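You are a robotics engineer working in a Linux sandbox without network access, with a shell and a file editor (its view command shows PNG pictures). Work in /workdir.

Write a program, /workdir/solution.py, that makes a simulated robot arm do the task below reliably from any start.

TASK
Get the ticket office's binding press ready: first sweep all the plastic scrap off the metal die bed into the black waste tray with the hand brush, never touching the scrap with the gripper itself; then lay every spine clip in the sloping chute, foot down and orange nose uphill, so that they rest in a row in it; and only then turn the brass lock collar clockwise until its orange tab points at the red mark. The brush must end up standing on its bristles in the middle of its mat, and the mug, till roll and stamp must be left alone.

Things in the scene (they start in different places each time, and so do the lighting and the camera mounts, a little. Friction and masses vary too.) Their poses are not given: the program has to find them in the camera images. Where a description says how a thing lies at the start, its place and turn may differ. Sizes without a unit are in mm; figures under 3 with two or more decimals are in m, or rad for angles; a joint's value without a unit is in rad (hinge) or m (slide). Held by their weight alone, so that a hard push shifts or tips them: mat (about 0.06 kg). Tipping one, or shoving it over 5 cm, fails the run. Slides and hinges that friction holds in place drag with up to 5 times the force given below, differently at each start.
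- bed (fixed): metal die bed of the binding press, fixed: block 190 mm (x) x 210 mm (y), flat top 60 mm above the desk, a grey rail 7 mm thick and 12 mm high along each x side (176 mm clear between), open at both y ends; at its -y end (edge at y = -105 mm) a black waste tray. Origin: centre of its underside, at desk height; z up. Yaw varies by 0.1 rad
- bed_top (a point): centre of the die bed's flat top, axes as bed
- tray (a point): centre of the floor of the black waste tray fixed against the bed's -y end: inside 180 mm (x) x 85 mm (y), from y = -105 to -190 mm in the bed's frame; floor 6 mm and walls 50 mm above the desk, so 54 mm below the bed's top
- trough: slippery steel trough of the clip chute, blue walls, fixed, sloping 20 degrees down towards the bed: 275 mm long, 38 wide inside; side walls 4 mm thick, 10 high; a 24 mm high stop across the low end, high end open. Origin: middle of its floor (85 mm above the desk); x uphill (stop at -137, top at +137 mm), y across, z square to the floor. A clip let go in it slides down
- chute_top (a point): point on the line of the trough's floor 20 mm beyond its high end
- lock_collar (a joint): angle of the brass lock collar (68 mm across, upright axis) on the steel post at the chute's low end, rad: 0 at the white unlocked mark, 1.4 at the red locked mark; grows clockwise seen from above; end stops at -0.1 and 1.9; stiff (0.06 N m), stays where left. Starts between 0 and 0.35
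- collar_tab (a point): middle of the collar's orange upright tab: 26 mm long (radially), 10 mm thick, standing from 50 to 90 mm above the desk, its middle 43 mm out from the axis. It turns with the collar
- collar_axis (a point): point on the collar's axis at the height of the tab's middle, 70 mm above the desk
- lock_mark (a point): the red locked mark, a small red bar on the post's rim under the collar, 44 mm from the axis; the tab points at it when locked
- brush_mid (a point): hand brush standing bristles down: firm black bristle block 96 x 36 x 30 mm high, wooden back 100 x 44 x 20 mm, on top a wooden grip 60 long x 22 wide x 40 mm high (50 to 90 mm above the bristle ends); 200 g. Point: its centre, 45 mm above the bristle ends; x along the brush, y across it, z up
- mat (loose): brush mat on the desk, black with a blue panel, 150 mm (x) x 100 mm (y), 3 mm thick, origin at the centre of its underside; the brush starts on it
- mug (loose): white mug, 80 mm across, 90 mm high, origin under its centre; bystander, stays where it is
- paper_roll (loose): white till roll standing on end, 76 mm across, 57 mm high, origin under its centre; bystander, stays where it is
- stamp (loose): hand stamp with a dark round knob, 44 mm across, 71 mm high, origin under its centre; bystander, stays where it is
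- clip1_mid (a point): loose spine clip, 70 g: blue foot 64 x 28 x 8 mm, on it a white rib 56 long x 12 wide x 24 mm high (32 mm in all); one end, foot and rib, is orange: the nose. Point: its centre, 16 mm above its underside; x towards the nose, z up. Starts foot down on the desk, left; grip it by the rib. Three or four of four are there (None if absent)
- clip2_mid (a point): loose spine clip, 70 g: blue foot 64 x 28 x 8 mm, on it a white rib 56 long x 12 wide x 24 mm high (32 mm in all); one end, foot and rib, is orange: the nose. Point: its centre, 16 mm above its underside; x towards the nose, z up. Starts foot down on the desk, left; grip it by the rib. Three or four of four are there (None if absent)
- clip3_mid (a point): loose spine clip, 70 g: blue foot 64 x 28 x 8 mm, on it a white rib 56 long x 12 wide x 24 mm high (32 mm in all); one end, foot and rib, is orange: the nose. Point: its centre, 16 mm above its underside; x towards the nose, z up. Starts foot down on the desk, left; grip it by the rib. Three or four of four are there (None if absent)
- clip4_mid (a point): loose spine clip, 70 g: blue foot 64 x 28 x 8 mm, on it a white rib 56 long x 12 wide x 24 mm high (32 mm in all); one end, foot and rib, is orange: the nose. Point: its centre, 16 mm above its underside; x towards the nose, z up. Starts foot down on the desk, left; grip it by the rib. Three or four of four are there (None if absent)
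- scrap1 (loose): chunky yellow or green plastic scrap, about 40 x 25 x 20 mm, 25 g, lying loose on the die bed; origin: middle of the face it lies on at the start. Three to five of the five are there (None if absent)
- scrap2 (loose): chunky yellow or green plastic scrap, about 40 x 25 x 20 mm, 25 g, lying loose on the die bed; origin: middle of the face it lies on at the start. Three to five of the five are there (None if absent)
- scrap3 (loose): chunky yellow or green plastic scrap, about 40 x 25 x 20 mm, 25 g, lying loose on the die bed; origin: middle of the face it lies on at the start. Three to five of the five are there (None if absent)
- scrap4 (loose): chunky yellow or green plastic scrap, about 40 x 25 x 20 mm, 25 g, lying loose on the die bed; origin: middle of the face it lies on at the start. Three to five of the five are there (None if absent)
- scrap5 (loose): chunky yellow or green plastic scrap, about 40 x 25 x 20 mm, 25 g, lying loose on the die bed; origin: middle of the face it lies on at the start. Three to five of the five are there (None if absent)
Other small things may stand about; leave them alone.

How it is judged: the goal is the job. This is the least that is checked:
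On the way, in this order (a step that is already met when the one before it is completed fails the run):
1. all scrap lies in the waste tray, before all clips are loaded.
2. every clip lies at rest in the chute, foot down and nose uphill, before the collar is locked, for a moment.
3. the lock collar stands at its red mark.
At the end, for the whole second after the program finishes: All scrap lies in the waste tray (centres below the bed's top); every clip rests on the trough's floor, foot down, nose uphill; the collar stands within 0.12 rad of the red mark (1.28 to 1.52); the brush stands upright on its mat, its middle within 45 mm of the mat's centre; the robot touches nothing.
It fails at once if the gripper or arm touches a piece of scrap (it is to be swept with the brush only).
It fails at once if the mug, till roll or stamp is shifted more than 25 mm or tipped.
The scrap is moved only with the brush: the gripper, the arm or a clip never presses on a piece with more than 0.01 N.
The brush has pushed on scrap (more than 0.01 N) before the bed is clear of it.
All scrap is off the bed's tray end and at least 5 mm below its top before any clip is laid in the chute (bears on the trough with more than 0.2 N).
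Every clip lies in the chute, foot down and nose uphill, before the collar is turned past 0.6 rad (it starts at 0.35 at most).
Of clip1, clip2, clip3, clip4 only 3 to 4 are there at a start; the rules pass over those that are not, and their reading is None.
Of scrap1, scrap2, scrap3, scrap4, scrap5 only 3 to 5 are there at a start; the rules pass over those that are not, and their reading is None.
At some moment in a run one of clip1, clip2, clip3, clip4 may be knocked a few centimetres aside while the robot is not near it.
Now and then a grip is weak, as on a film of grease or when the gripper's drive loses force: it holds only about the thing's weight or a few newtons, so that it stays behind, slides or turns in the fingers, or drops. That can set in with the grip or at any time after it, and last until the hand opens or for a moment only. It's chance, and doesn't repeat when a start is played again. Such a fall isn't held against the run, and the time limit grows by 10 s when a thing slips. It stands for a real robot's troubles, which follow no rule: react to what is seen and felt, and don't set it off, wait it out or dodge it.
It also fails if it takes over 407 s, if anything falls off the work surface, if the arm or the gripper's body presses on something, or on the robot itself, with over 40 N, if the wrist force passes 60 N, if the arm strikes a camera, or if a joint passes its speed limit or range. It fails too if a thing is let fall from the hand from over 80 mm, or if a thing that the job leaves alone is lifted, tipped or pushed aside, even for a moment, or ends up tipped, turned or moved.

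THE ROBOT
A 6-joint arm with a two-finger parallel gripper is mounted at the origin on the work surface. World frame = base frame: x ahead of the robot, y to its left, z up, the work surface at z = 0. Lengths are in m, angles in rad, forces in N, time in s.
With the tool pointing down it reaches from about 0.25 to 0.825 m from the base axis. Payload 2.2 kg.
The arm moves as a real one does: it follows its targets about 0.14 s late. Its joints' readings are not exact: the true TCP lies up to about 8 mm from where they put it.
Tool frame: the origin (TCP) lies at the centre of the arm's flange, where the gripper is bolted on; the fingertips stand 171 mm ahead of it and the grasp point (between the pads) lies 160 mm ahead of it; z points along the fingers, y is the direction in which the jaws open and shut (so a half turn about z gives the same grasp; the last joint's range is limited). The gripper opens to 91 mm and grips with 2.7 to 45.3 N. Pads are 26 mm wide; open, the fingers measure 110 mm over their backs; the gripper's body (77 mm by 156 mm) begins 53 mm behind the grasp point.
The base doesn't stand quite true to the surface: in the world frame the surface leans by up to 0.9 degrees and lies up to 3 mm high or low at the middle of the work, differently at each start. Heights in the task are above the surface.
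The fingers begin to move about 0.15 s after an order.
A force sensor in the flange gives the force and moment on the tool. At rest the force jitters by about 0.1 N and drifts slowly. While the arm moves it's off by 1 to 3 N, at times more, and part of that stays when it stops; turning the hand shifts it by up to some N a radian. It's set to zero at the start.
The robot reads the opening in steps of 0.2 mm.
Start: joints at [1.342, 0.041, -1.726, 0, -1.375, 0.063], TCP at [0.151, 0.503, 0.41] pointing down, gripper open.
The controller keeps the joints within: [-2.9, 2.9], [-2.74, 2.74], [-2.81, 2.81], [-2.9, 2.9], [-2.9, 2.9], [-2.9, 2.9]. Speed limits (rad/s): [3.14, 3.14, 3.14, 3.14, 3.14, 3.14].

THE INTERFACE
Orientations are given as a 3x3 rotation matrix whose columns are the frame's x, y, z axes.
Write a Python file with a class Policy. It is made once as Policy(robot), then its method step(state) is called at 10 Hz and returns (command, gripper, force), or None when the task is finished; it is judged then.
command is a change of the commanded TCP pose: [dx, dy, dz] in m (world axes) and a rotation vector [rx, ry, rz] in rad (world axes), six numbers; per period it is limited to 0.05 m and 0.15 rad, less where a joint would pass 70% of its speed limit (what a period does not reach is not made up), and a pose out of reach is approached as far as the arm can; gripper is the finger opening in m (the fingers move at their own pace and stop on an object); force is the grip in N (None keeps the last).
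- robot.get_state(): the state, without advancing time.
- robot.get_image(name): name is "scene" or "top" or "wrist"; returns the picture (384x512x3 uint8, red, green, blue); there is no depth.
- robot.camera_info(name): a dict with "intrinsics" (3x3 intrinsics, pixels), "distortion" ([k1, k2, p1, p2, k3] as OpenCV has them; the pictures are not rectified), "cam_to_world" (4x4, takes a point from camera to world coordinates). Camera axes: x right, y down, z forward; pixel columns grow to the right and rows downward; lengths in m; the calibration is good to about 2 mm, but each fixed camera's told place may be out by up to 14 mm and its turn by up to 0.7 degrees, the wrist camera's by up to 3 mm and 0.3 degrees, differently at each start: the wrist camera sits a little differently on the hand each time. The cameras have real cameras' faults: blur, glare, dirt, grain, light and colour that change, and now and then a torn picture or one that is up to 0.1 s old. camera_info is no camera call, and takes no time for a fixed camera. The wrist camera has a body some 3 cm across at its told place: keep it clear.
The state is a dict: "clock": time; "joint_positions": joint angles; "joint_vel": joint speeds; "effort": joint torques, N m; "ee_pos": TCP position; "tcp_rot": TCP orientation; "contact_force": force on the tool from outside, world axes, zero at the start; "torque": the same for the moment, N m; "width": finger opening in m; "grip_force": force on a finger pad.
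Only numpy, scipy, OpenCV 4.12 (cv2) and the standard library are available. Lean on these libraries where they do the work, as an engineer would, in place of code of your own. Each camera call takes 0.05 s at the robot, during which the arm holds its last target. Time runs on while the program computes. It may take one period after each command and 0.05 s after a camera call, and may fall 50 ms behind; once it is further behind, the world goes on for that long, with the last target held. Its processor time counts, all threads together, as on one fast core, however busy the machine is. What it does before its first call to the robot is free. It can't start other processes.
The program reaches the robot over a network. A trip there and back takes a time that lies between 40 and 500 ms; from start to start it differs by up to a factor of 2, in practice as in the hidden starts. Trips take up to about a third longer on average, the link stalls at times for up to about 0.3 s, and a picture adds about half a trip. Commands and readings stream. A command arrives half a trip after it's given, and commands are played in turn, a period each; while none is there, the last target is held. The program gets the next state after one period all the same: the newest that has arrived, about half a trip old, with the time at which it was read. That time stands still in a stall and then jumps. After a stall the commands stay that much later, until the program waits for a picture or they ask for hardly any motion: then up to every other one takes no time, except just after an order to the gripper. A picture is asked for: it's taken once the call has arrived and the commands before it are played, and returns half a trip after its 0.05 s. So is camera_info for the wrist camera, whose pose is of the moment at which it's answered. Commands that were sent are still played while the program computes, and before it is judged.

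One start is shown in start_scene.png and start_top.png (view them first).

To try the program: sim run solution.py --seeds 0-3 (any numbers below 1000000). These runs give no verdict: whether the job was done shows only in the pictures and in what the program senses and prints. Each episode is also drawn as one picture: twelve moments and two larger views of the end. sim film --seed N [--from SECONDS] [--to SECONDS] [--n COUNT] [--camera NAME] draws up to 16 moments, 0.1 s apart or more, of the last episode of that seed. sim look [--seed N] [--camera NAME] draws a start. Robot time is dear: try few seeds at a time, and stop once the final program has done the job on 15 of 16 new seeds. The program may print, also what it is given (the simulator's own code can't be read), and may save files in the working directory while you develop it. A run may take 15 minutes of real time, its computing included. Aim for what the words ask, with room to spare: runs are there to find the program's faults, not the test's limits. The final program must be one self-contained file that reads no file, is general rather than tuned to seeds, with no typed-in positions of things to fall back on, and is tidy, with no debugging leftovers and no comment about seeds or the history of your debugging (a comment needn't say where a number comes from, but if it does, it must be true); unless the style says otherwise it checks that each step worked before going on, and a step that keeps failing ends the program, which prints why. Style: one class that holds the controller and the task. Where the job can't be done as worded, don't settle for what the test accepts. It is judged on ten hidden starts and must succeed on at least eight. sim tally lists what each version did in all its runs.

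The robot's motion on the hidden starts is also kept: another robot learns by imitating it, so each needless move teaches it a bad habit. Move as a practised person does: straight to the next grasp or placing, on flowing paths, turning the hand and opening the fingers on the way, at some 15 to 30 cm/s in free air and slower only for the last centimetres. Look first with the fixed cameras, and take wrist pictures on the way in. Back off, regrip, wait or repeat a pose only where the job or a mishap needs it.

View /workdir/start_scene.png

View /workdir/start_top.png

```bash
cd /workdir; ls -la; sim --help; sim run --help; sim look --help; sim film --help; nproc; python3 -c "import cv2,scipy,numpy;print(cv2.__version__,scipy.__version__,numpy.__version__)"; python3 -c "import matplotlib"
```

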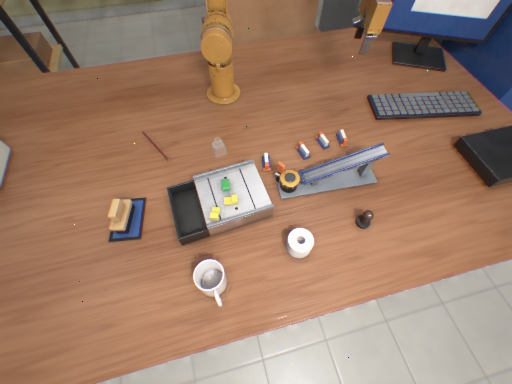

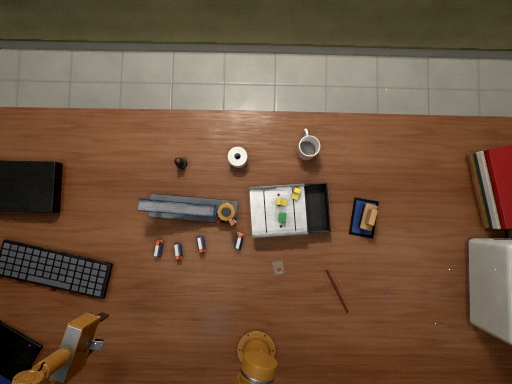

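```text
total 476
drwxr-xr-x  3 agent agent   4096 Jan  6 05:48 .
drwxr-xr-x 23 root  root    4096 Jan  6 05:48 ..
drwxr-xr-x  2 agent agent   4096 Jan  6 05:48 pics
-rw-r--r--  1 agent agent 202648 Jan  1  1970 start_scene.png
-rw-r--r--  1 agent agent 267976 Jan  1  1970 start_top.png
usage: sim [-h] {run,look,film,tally} ...

positional arguments:
  {run,look,film,tally}

options:
  -h, --help            show this help message and exit
usage: sim run [-h] [--seeds SEEDS] [--film] program

positional arguments:
  program

options:
  -h, --help     show this help message and exit
  --seeds SEEDS
  --film
usage: sim look [-h] [--seed SEED] [--camera CAMERA]

options:
  -h, --help       show this help message and exit
  --seed SEED
  --camera CAMERA
usage: sim film [-h] [--seed SEED] [--from START] [--to STOP] [--n N]
                [--camera CAMERA]

options:
  -h, --help       show this help message and exit
  --seed SEED
  --from START
  --to STOP
  --n N
  --camera CAMERA
4
4.12.0 1.16.1 2.3.5
Traceback (most recent call last):
  File "<string>", line 1, in <module>
    import matplotlib
ModuleNotFoundError: No module named 'matplotlib'
```

```bash
cd /workdir; sim look --seed 1; sim look --seed 1 --camera wrist; sim look --seed 2 --camera top; ls -la pics; sim tally
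```

```text
picture: /workdir/pics/look_1.png
picture: /workdir/pics/look_2.png
picture: /workdir/pics/look_3.png
total 788
drwxr-xr-x 2 agent agent   4096 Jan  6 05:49 .
drwxr-xr-x 3 agent agent   4096 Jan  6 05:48 ..
-rw-r--r-- 1 agent agent 213478 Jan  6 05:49 look_1.png
-rw-r--r-- 1 agent agent 211678 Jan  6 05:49 look_2.png
-rw-r--r-- 1 agent agent 365774 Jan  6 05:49 look_3.png
no runs yet
```

View /workdir/pics/look_1.png

View /workdir/pics/look_2.png

View /workdir/pics/look_3.png

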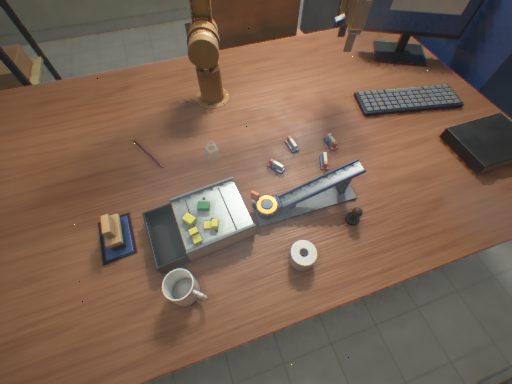

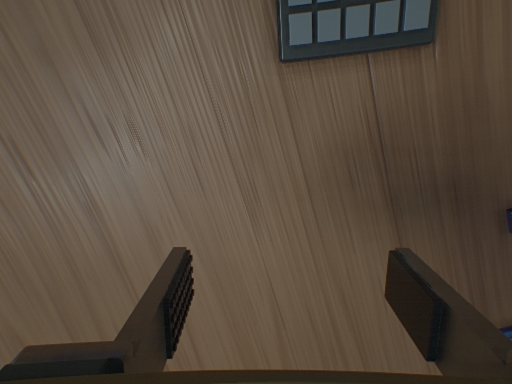

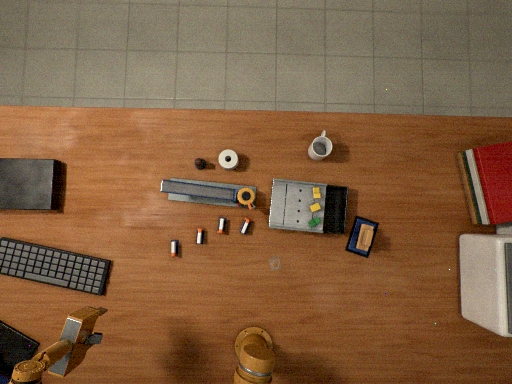

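```bash
cd /workdir; mkdir -p data; cat > probe0.py <<'E'
import numpy as np, pickle, time, os, glob
class Policy:
    def __init__(s, robot):
        s.r=robot
    def step(s, st):
        d={'state':st}
        for c in ('scene','top','wrist'):
            d[c]=[s.r.get_image(c) for _ in range(3 if c!='wrist' else 1)]; d[c+'_info']=s.r.camera_info(c)
            print(c, s.r.get_state()['clock'])
        n=len(glob.glob('/workdir/data/start_*.pkl'))
        pickle.dump(d,open('/workdir/data/start_%02d.pkl'%n,'wb'))
        if n==0:
            print(st); print({c:d[c+'_info'] for c in ('scene','top','wrist')}); print(dir(s.r))
        return None
E
time sim run probe0.py --seeds 0-0; ls data pics
```

```text
seed 0: ran (5.67 s)
  peaks (forces smoothed over 0.04 s; joint_speed as a share of its limit): {'wrist_N': 0.02, 'joint_speed': 0.0}
  printed:
    scene 1.55
    top 3.2833
    wrist 4.2083
    {'clock': 0.0, 'joint_positions': array([ 1.34159950e+00,  4.16313258e-02, -1.72704873e+00,  1.34194971e-04,
           -1.37458363e+00,  6.25952442e-02]), 'joint_vel': array([ 3.01819370e-04, -3.50500584e-04, -7.40876071e-04, -1.83640706e-04,
           -9.32153576e-04, -6.36547712e-05]), 'effort': array([ 5.29375095e-03, -1.99389546e+01,  1.71646851e+01, -4.91477547e-01,
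           -5.25505179e-02,  1.22946138e-02]), 'ee_pos': array([0.1509814 , 0.50269555, 0.40894266]), 'tcp_rot': array([[ 2.87693745e-01,  9.57722325e-01, -5.07830141e-04],
           [ 9.57720993e-01, -2.87694192e-01, -1.59743502e-03],
           [-1.67599896e-03, -2.67875242e-05, -9.99998595e-01]]), 'contact_force': array([0., 0., 0.]), 'torque': array([-4.63535215e-05, -6.52208856e-04,  3.94527920e-04]), 'grip_force': 0.0, 'width': 0.09140000000000001}
    {'scene': {'intrinsics': array([[263.04,   0.  , 255.5 ],
           [  0.  , 263.04, 191.5 ],
           [  0.  ,   0.  ,   1.  ]]), 'distortion': array([-0.0076,  0.0103,  0.    ,  0.    ,  0.    ]), 'cam_to_world': array([[ 0.26142246,  0.83804351, -0.478896  ,  0.97460986],
           [ 0.96509495, -0.21881823,  0.1439108 , -0.1268526 ],
           [ 0.01581234, -0.49980163, -0.86599556,  0.81909064],
           [ 0.        ,  0.        ,  0.        ,  1.        ]])}, 'top': {'intrinsics': array([[313.32 ,   0.   , 261.556],
           [  0.   , 312.928, 193.364],
           [  0.   ,   0.   ,   1.   ]]), 'distortion': array([-0.05285,  0.06207,  0.00023,  0.00036, -0.02104]), 'cam_to_world': array([[-0.0130412 , -0.99755537,  0.06865278,  0.52272698],
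           [-0.99989184,  0.01347705,  0.00588936, -0.02891049],
           [-0.0068002 , -0.06856855, -0.99762323,  1.24847694],
           [ 0.        ,  0.        ,  0.        ,  1.        ]])}, 'wrist': {'intrinsics': array([[346.72,   0.  , 256.74],
           [  0.  , 346.72, 200.9 ],
           [  0.  ,   0.  ,   1.  ]]), 'distortion': array([0.1588, 0.    , 0.    , 0.    , 0.    ]), 'cam_to_world': array([[ 9.57557601e-01, -2.74797959e-01, -8.70029998e-02,
             1.58154902e-01],
           [-2.88241626e-01, -9.13368780e-01, -2.87531280e-01,
             5.85762345e-01],
           [-4.52814990e-04,  3.00405649e-01, -9.53811428e-01,
             3.89758135e-01],
           [ 0.00000000e+00,  0.00000000e+00,  0.00000000e+00,
             1.00000000e+00]])}}
    ['PlanningError', '__class__', '__delattr__', '__dict__', '__dir__', '__doc__', '__eq__', '__format__', '__ge__', '__getattribute__', '__getstate__', '__gt__', '__hash__', '__init__', '__init_subclass__', '__le__', '__lt__', '__module__', '__ne__', '__new__', '__reduce__', '__reduce_ex__', '__repr__', '__setattr__', '__sizeof__', '__str__', '__subclasshook__', '__weakref__', 'camera_info', 'get_image', 'get_state']
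1 run
data:
start_00.pkl

pics:
look_1.png
look_2.png
look_3.png

real	0m11.022s
user	0m0.038s
sys	0m0.008s
```

```bash
cd /workdir; sed -i "s/range(3 if c!='wrist' else 1)/range(2 if c!='wrist' else 1)/; s/            print(c, s.r.get_state()\['clock'\])/            pass/" probe0.py; for i in $(seq 1 15); do sim run probe0.py --seeds $i-$i | head -1; done; ls data
cat > view.py <<'E'
import numpy as np, cv2, pickle, glob
def ortho(img,info,z,x0=0.15,x1=0.85,y0=-0.55,y1=0.5,res=0.002):
    X,Y=np.meshgrid(np.arange(x1,x0,-res),np.arange(y1,y0,-res),indexing='ij')
    P=np.stack([X,Y,np.full_like(X,z)],-1).reshape(-1,3)
    T=np.linalg.inv(info['cam_to_world'])
    uv=cv2.projectPoints(P@T[:3,:3].T+T[:3,3],np.zeros(3),np.zeros(3),info['intrinsics'],info['distortion'])[0].reshape(*X.shape,2).astype(np.float32)
    return cv2.remap(img,uv[...,0],uv[...,1],cv2.INTER_CUBIC)
if __name__=='__main__':
  D=[pickle.load(open(f,'rb')) for f in sorted(glob.glob('data/start_*.pkl'))]
  for c in ('top','scene'):
    o=[ortho(d[c][0],d[c+'_info'],0.03) for d in D]
    cv2.imwrite(f'pics/all_{c}.png',np.vstack([np.hstack(o[i:i+4]) for i in range(0,16,4)])[...,::-1])
  for d in D: print(d['top_info']['cam_to_world'][:3,3].round(3),d['scene_info']['cam_to_world'][:3,3].round(3), d['state']['ee_pos'].round(3))
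E
python3 view.py
```

```text
seed 1: ran (5.04 s)
seed 2: ran (3.81 s)
seed 3: ran (5.13 s)
seed 4: ran (4.1 s)
seed 5: ran (5.28 s)
seed 6: ran (5.05 s)
seed 7: ran (4.23 s)
seed 8: ran (4.6 s)
seed 9: ran (4.16 s)
seed 10: ran (3.78 s)
seed 11: ran (3.73 s)
seed 12: ran (3.77 s)
seed 13: ran (5.47 s)
seed 14: ran (4.27 s)
seed 15: ran (4.83 s)
start_00.pkl
start_01.pkl
start_02.pkl
start_03.pkl
start_04.pkl
start_05.pkl
start_06.pkl
start_07.pkl
start_08.pkl
start_09.pkl
start_10.pkl
start_11.pkl
start_12.pkl
start_13.pkl
start_14.pkl
start_15.pkl
[ 0.523 -0.029  1.248] [ 0.975 -0.127  0.819] [0.151 0.503 0.409]
[ 0.51  -0.004  1.262] [ 0.991 -0.141  0.768] [0.151 0.503 0.409]
[ 0.509 -0.006  1.276] [ 0.988 -0.114  0.794] [0.151 0.503 0.409]
[ 0.507 -0.014  1.271] [ 0.981 -0.124  0.8  ] [0.151 0.503 0.409]
[ 0.509 -0.015  1.263] [ 0.996 -0.096  0.804] [0.151 0.503 0.409]
[ 0.51  -0.013  1.249] [ 0.985 -0.138  0.799] [0.151 0.503 0.409]
[ 0.547 -0.024  1.261] [ 0.987 -0.123  0.807] [0.151 0.503 0.409]
[ 0.482 -0.033  1.247] [ 0.959 -0.138  0.777] [0.151 0.503 0.409]
[ 0.536 -0.002  1.264] [ 1.015 -0.116  0.771] [0.151 0.503 0.409]
[0.527 0.003 1.269] [ 0.985 -0.104  0.782] [0.151 0.503 0.409]
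[ 0.55  -0.027  1.273] [ 0.986 -0.112  0.797] [0.151 0.503 0.409]
[ 0.494 -0.01   1.271] [ 0.963 -0.098  0.796] [0.151 0.503 0.409]
[0.501 0.011 1.254] [ 0.971 -0.102  0.812] [0.151 0.503 0.409]
[ 0.545 -0.013  1.274] [ 1.003 -0.118  0.798] [0.151 0.503 0.409]
[0.52  0.006 1.262] [ 0.985 -0.119  0.795] [0.151 0.503 0.409]
[ 0.508 -0.019  1.269] [ 0.972 -0.152  0.777] [0.151 0.503 0.409]
```

View /workdir/pics/all_top.png

View /workdir/pics/all_scene.png

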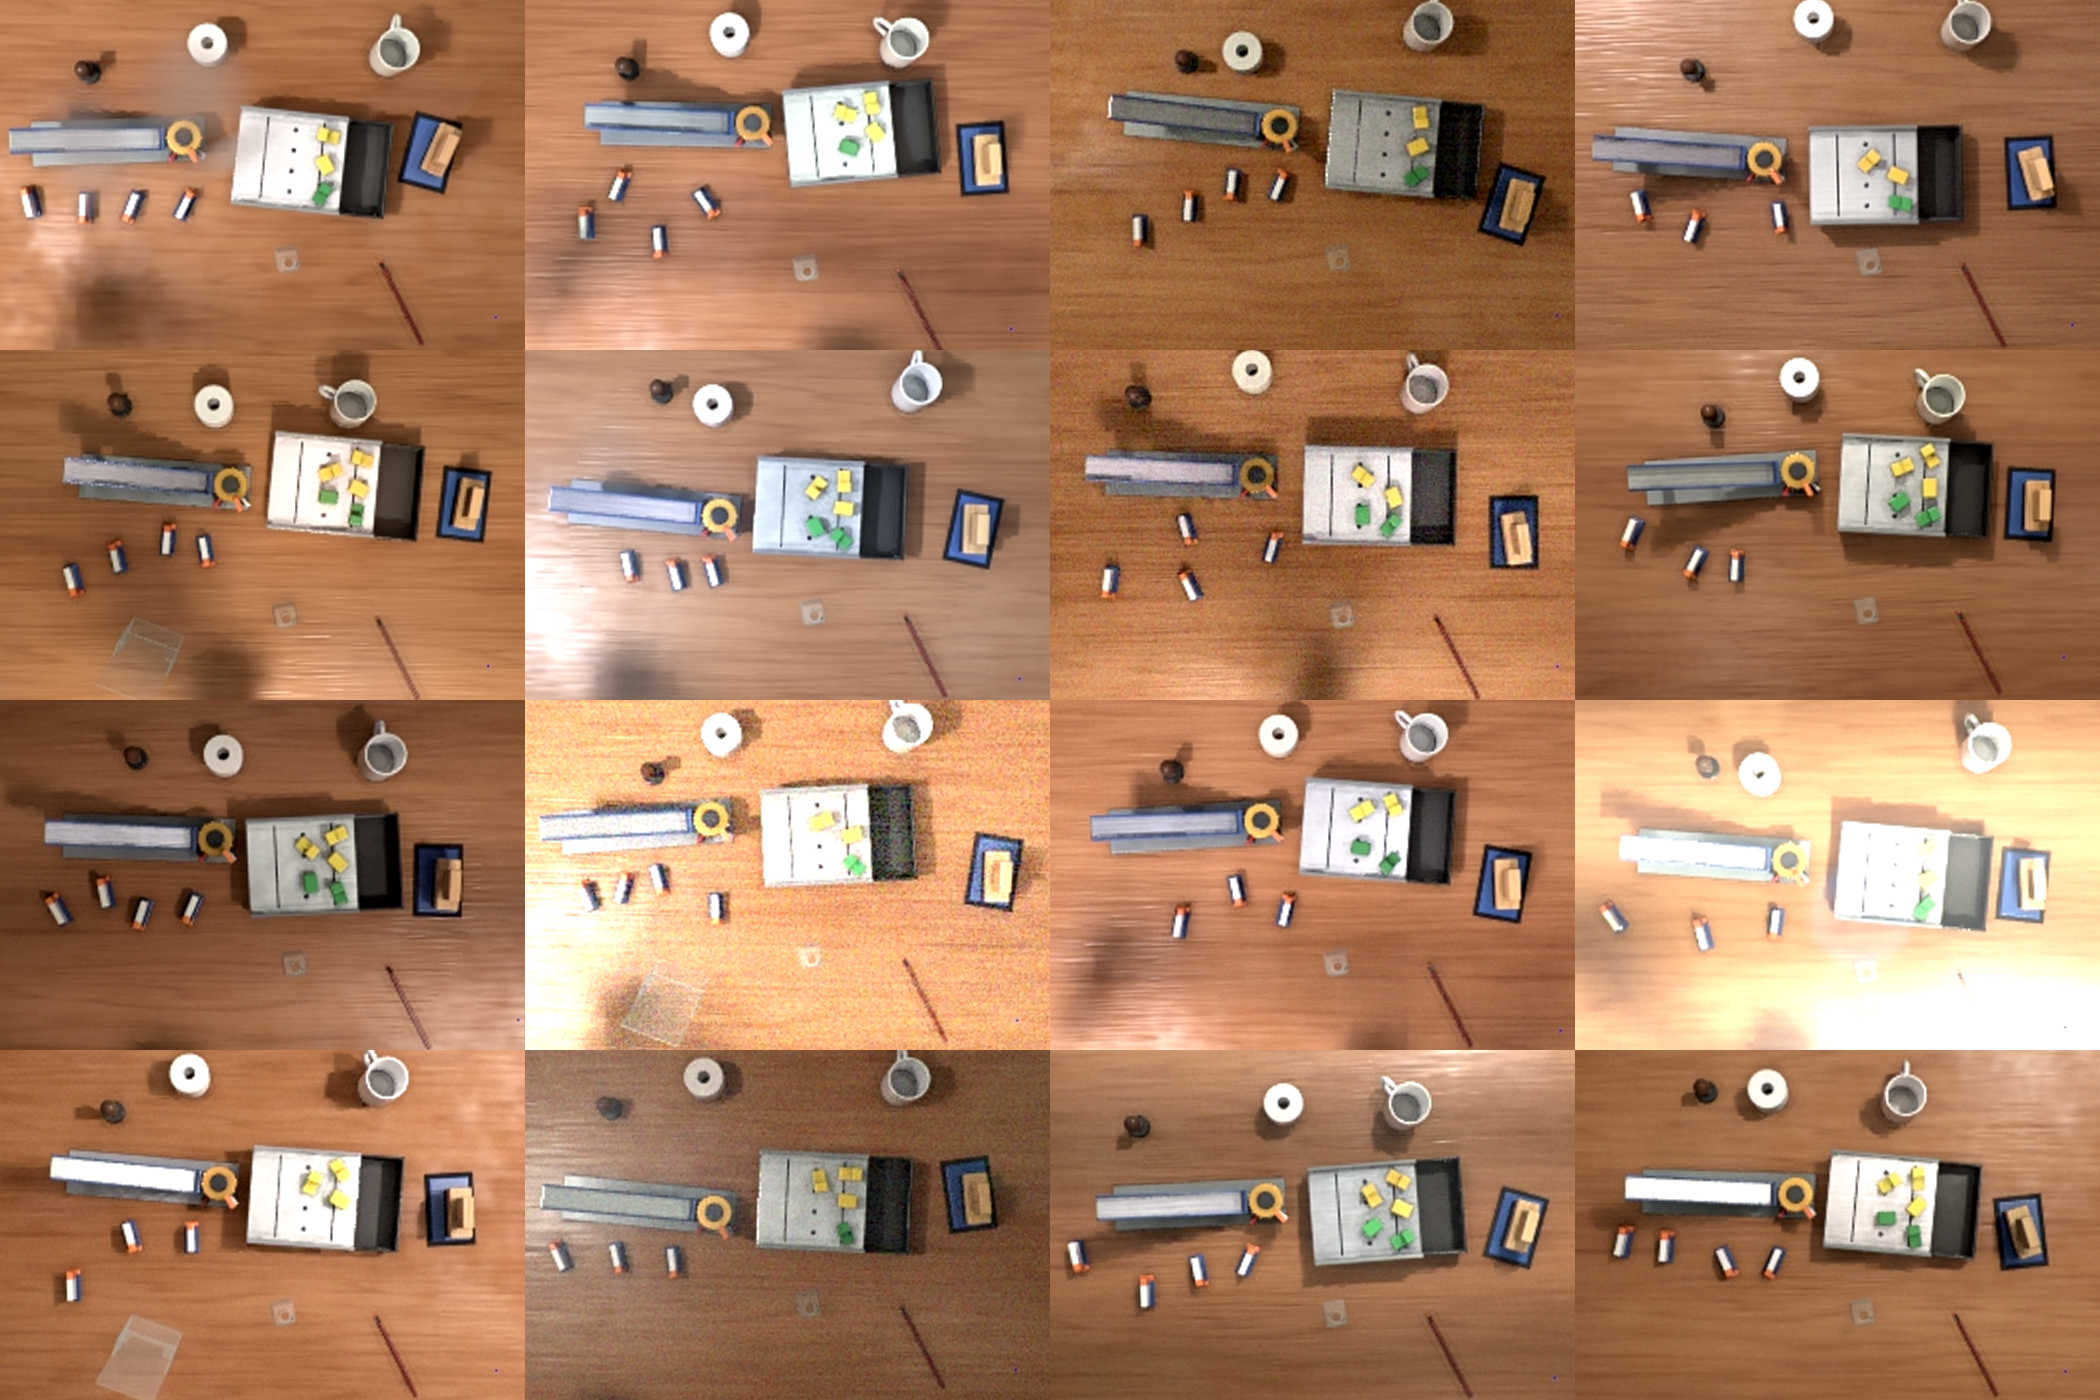

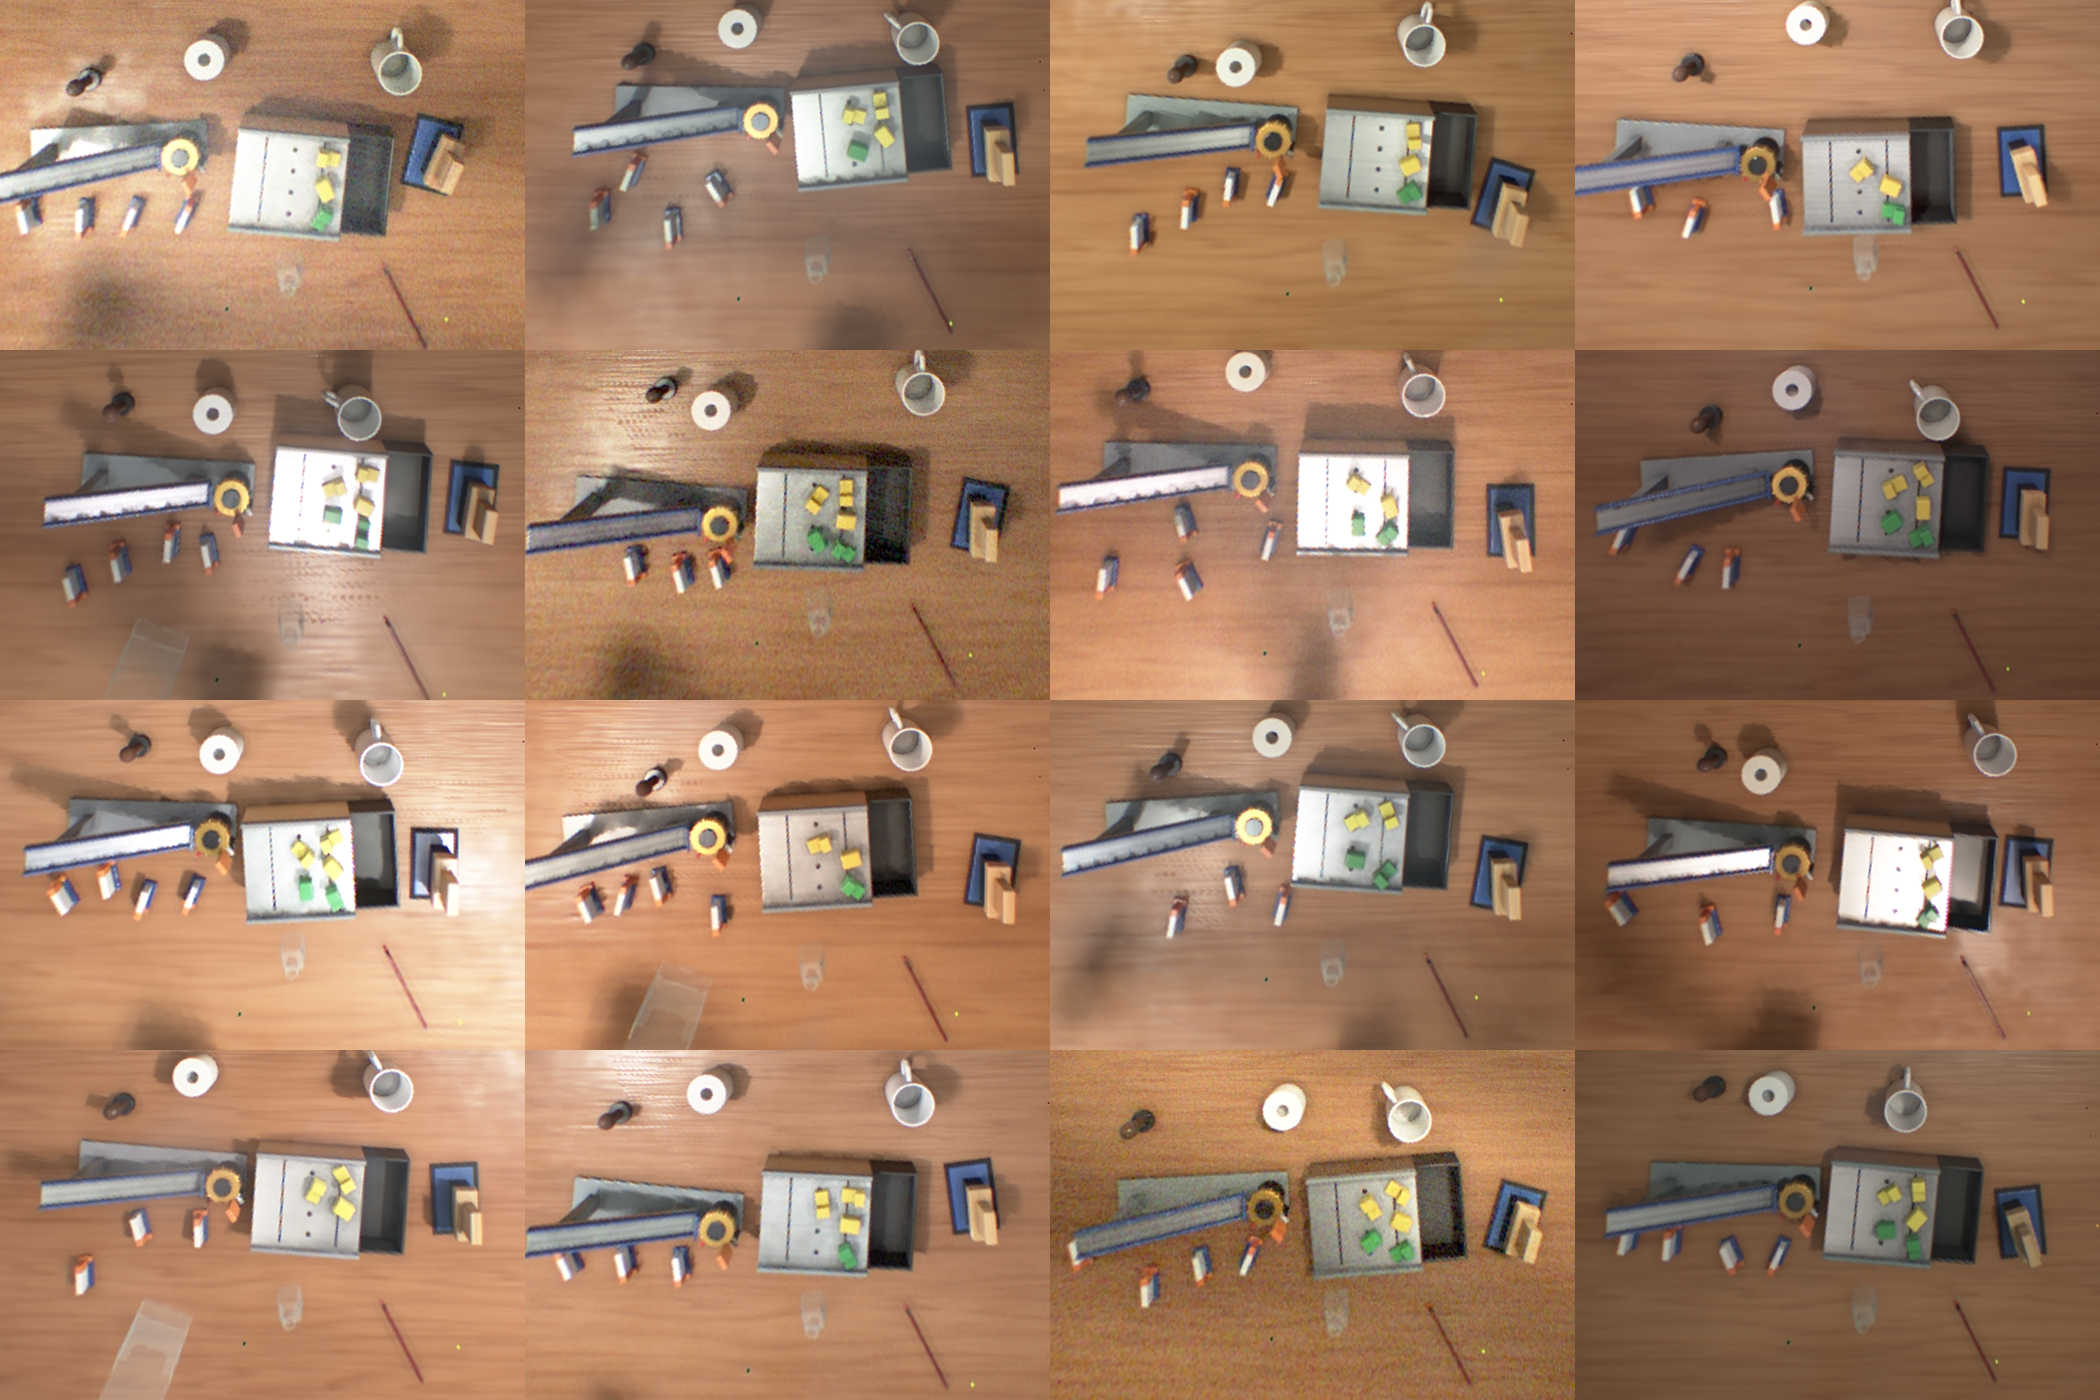

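```bash
cd /workdir; cat > base.txt <<'E'
import numpy as np, pickle, glob, cv2
from scipy.spatial.transform import Rotation as Rot
DOWN=np.diag([1.,-1,-1])
def rot(p): return Rot.from_rotvec([p[4],p[5],0]).as_matrix()@Rot.from_rotvec([0,0,p[3]]).as_matrix()@DOWN
class Base:
    def __init__(s, robot):
        s.r=robot; s.g=None; s.w=0.09; s.f=20; s.log=[]; s.pics=[]
    def step(s, st):
        s.st=st
        if s.g is None:
            s.R=st['tcp_rot'].copy(); s.P=st['ee_pos'].copy()
            s.p=np.r_[s.P+s.R[:,2]*.16,np.arctan2(s.R[1,0],s.R[0,0]),0,0]
            s.g=s.task()
        try: next(s.g)
        except StopIteration:
            n=len(glob.glob('/workdir/data/%s_*.pkl'%s.name))
            pickle.dump((s.log,s.pics),open('/workdir/data/%s_%02d.pkl'%(s.name,n),'wb')); return None
        R=rot(s.p); P=s.p[:3]-R[:,2]*.16
        c=np.r_[P-s.P,Rot.from_matrix(R@s.R.T).as_rotvec()]; s.P,s.R=P,R
        s.log.append((st,P,R,s.w))
        return c,s.w,s.f
    def move(s,*pts,v=.28):
        q=[s.p]
        for p in pts:
            p=np.array(p,float); d=p-q[-1]
            n=int(np.ceil(10*max(np.linalg.norm(d[:3])/v,np.linalg.norm(d[3:])/1.1,.1)))
            q+=list(np.linspace(q[-1],p,n+1)[1:])
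        q=np.array([q[0]]*3+q+[q[-1]]*4)
        for i in range(len(q)-4):
            s.p=q[i:i+5].mean(0); yield
    def wait(s,n):
        for _ in range(n): yield
    def pic(s,c='wrist'):
        im=s.r.get_image(c); st=s.r.get_state(); info=s.r.camera_info(c)
        s.pics.append(dict(cam=c,img=im,info=info,st=st,st2=s.r.get_state(),P=s.P,R=s.R,k=len(s.log)))
E
cat base.txt > probe1.py; cat >> probe1.py <<'E'
class Policy(Base):
    name='tour'
    def task(s):
        s.pic('top'); s.pic('scene'); s.pic()
        h=np.pi/2
        for p in [(.50,.25,.25,0,0,0),(.50,-.08,.25,0,0,0),(.51,-.22,.22,0,0,0),(.51,-.37,.15,0,0,0),(.53,-.08,.16,0,0,0),(.53,.12,.16,0,0,0),(.43,.2,.13,0,0,0),(.55,.27,.2,h,-.349,0),(.55,.27,.2,0,0,0)]:
            yield from s.move(p); yield from s.wait(2); s.pic()
        s.w=0.012; yield from s.wait(12); s.pic()
E
sim run probe1.py --seeds 0-1;  sim run probe1.py --seeds 11-11; ls data pics
```

```text
seed 0: ran (29.36 s)
  peaks (forces smoothed over 0.04 s; joint_speed as a share of its limit): {'wrist_N': 0.73, 'joint_speed': 0.31}
seed 1: ran (30.98 s)
  peaks (forces smoothed over 0.04 s; joint_speed as a share of its limit): {'wrist_N': 0.75, 'joint_speed': 0.31}
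seed 0 drawn, picture: /workdir/pics/film_18_0.png
seed 1 drawn, picture: /workdir/pics/film_18_1.png
2 run
seed 11: ran (26.14 s)
  peaks (forces smoothed over 0.04 s; joint_speed as a share of its limit): {'wrist_N': 0.75, 'joint_speed': 0.31}
seed 11 drawn, picture: /workdir/pics/film_19_11.png
1 run
data:
start_00.pkl
start_01.pkl
start_02.pkl
start_03.pkl
start_04.pkl
start_05.pkl
start_06.pkl
start_07.pkl
start_08.pkl
start_09.pkl
start_10.pkl
start_11.pkl
start_12.pkl
start_13.pkl
start_14.pkl
start_15.pkl
tour_00.pkl
tour_01.pkl
tour_02.pkl

pics:
all_scene.png
all_top.png
film_18_0.png
film_18_1.png
film_19_11.png
look_1.png
look_2.png
look_3.png
```

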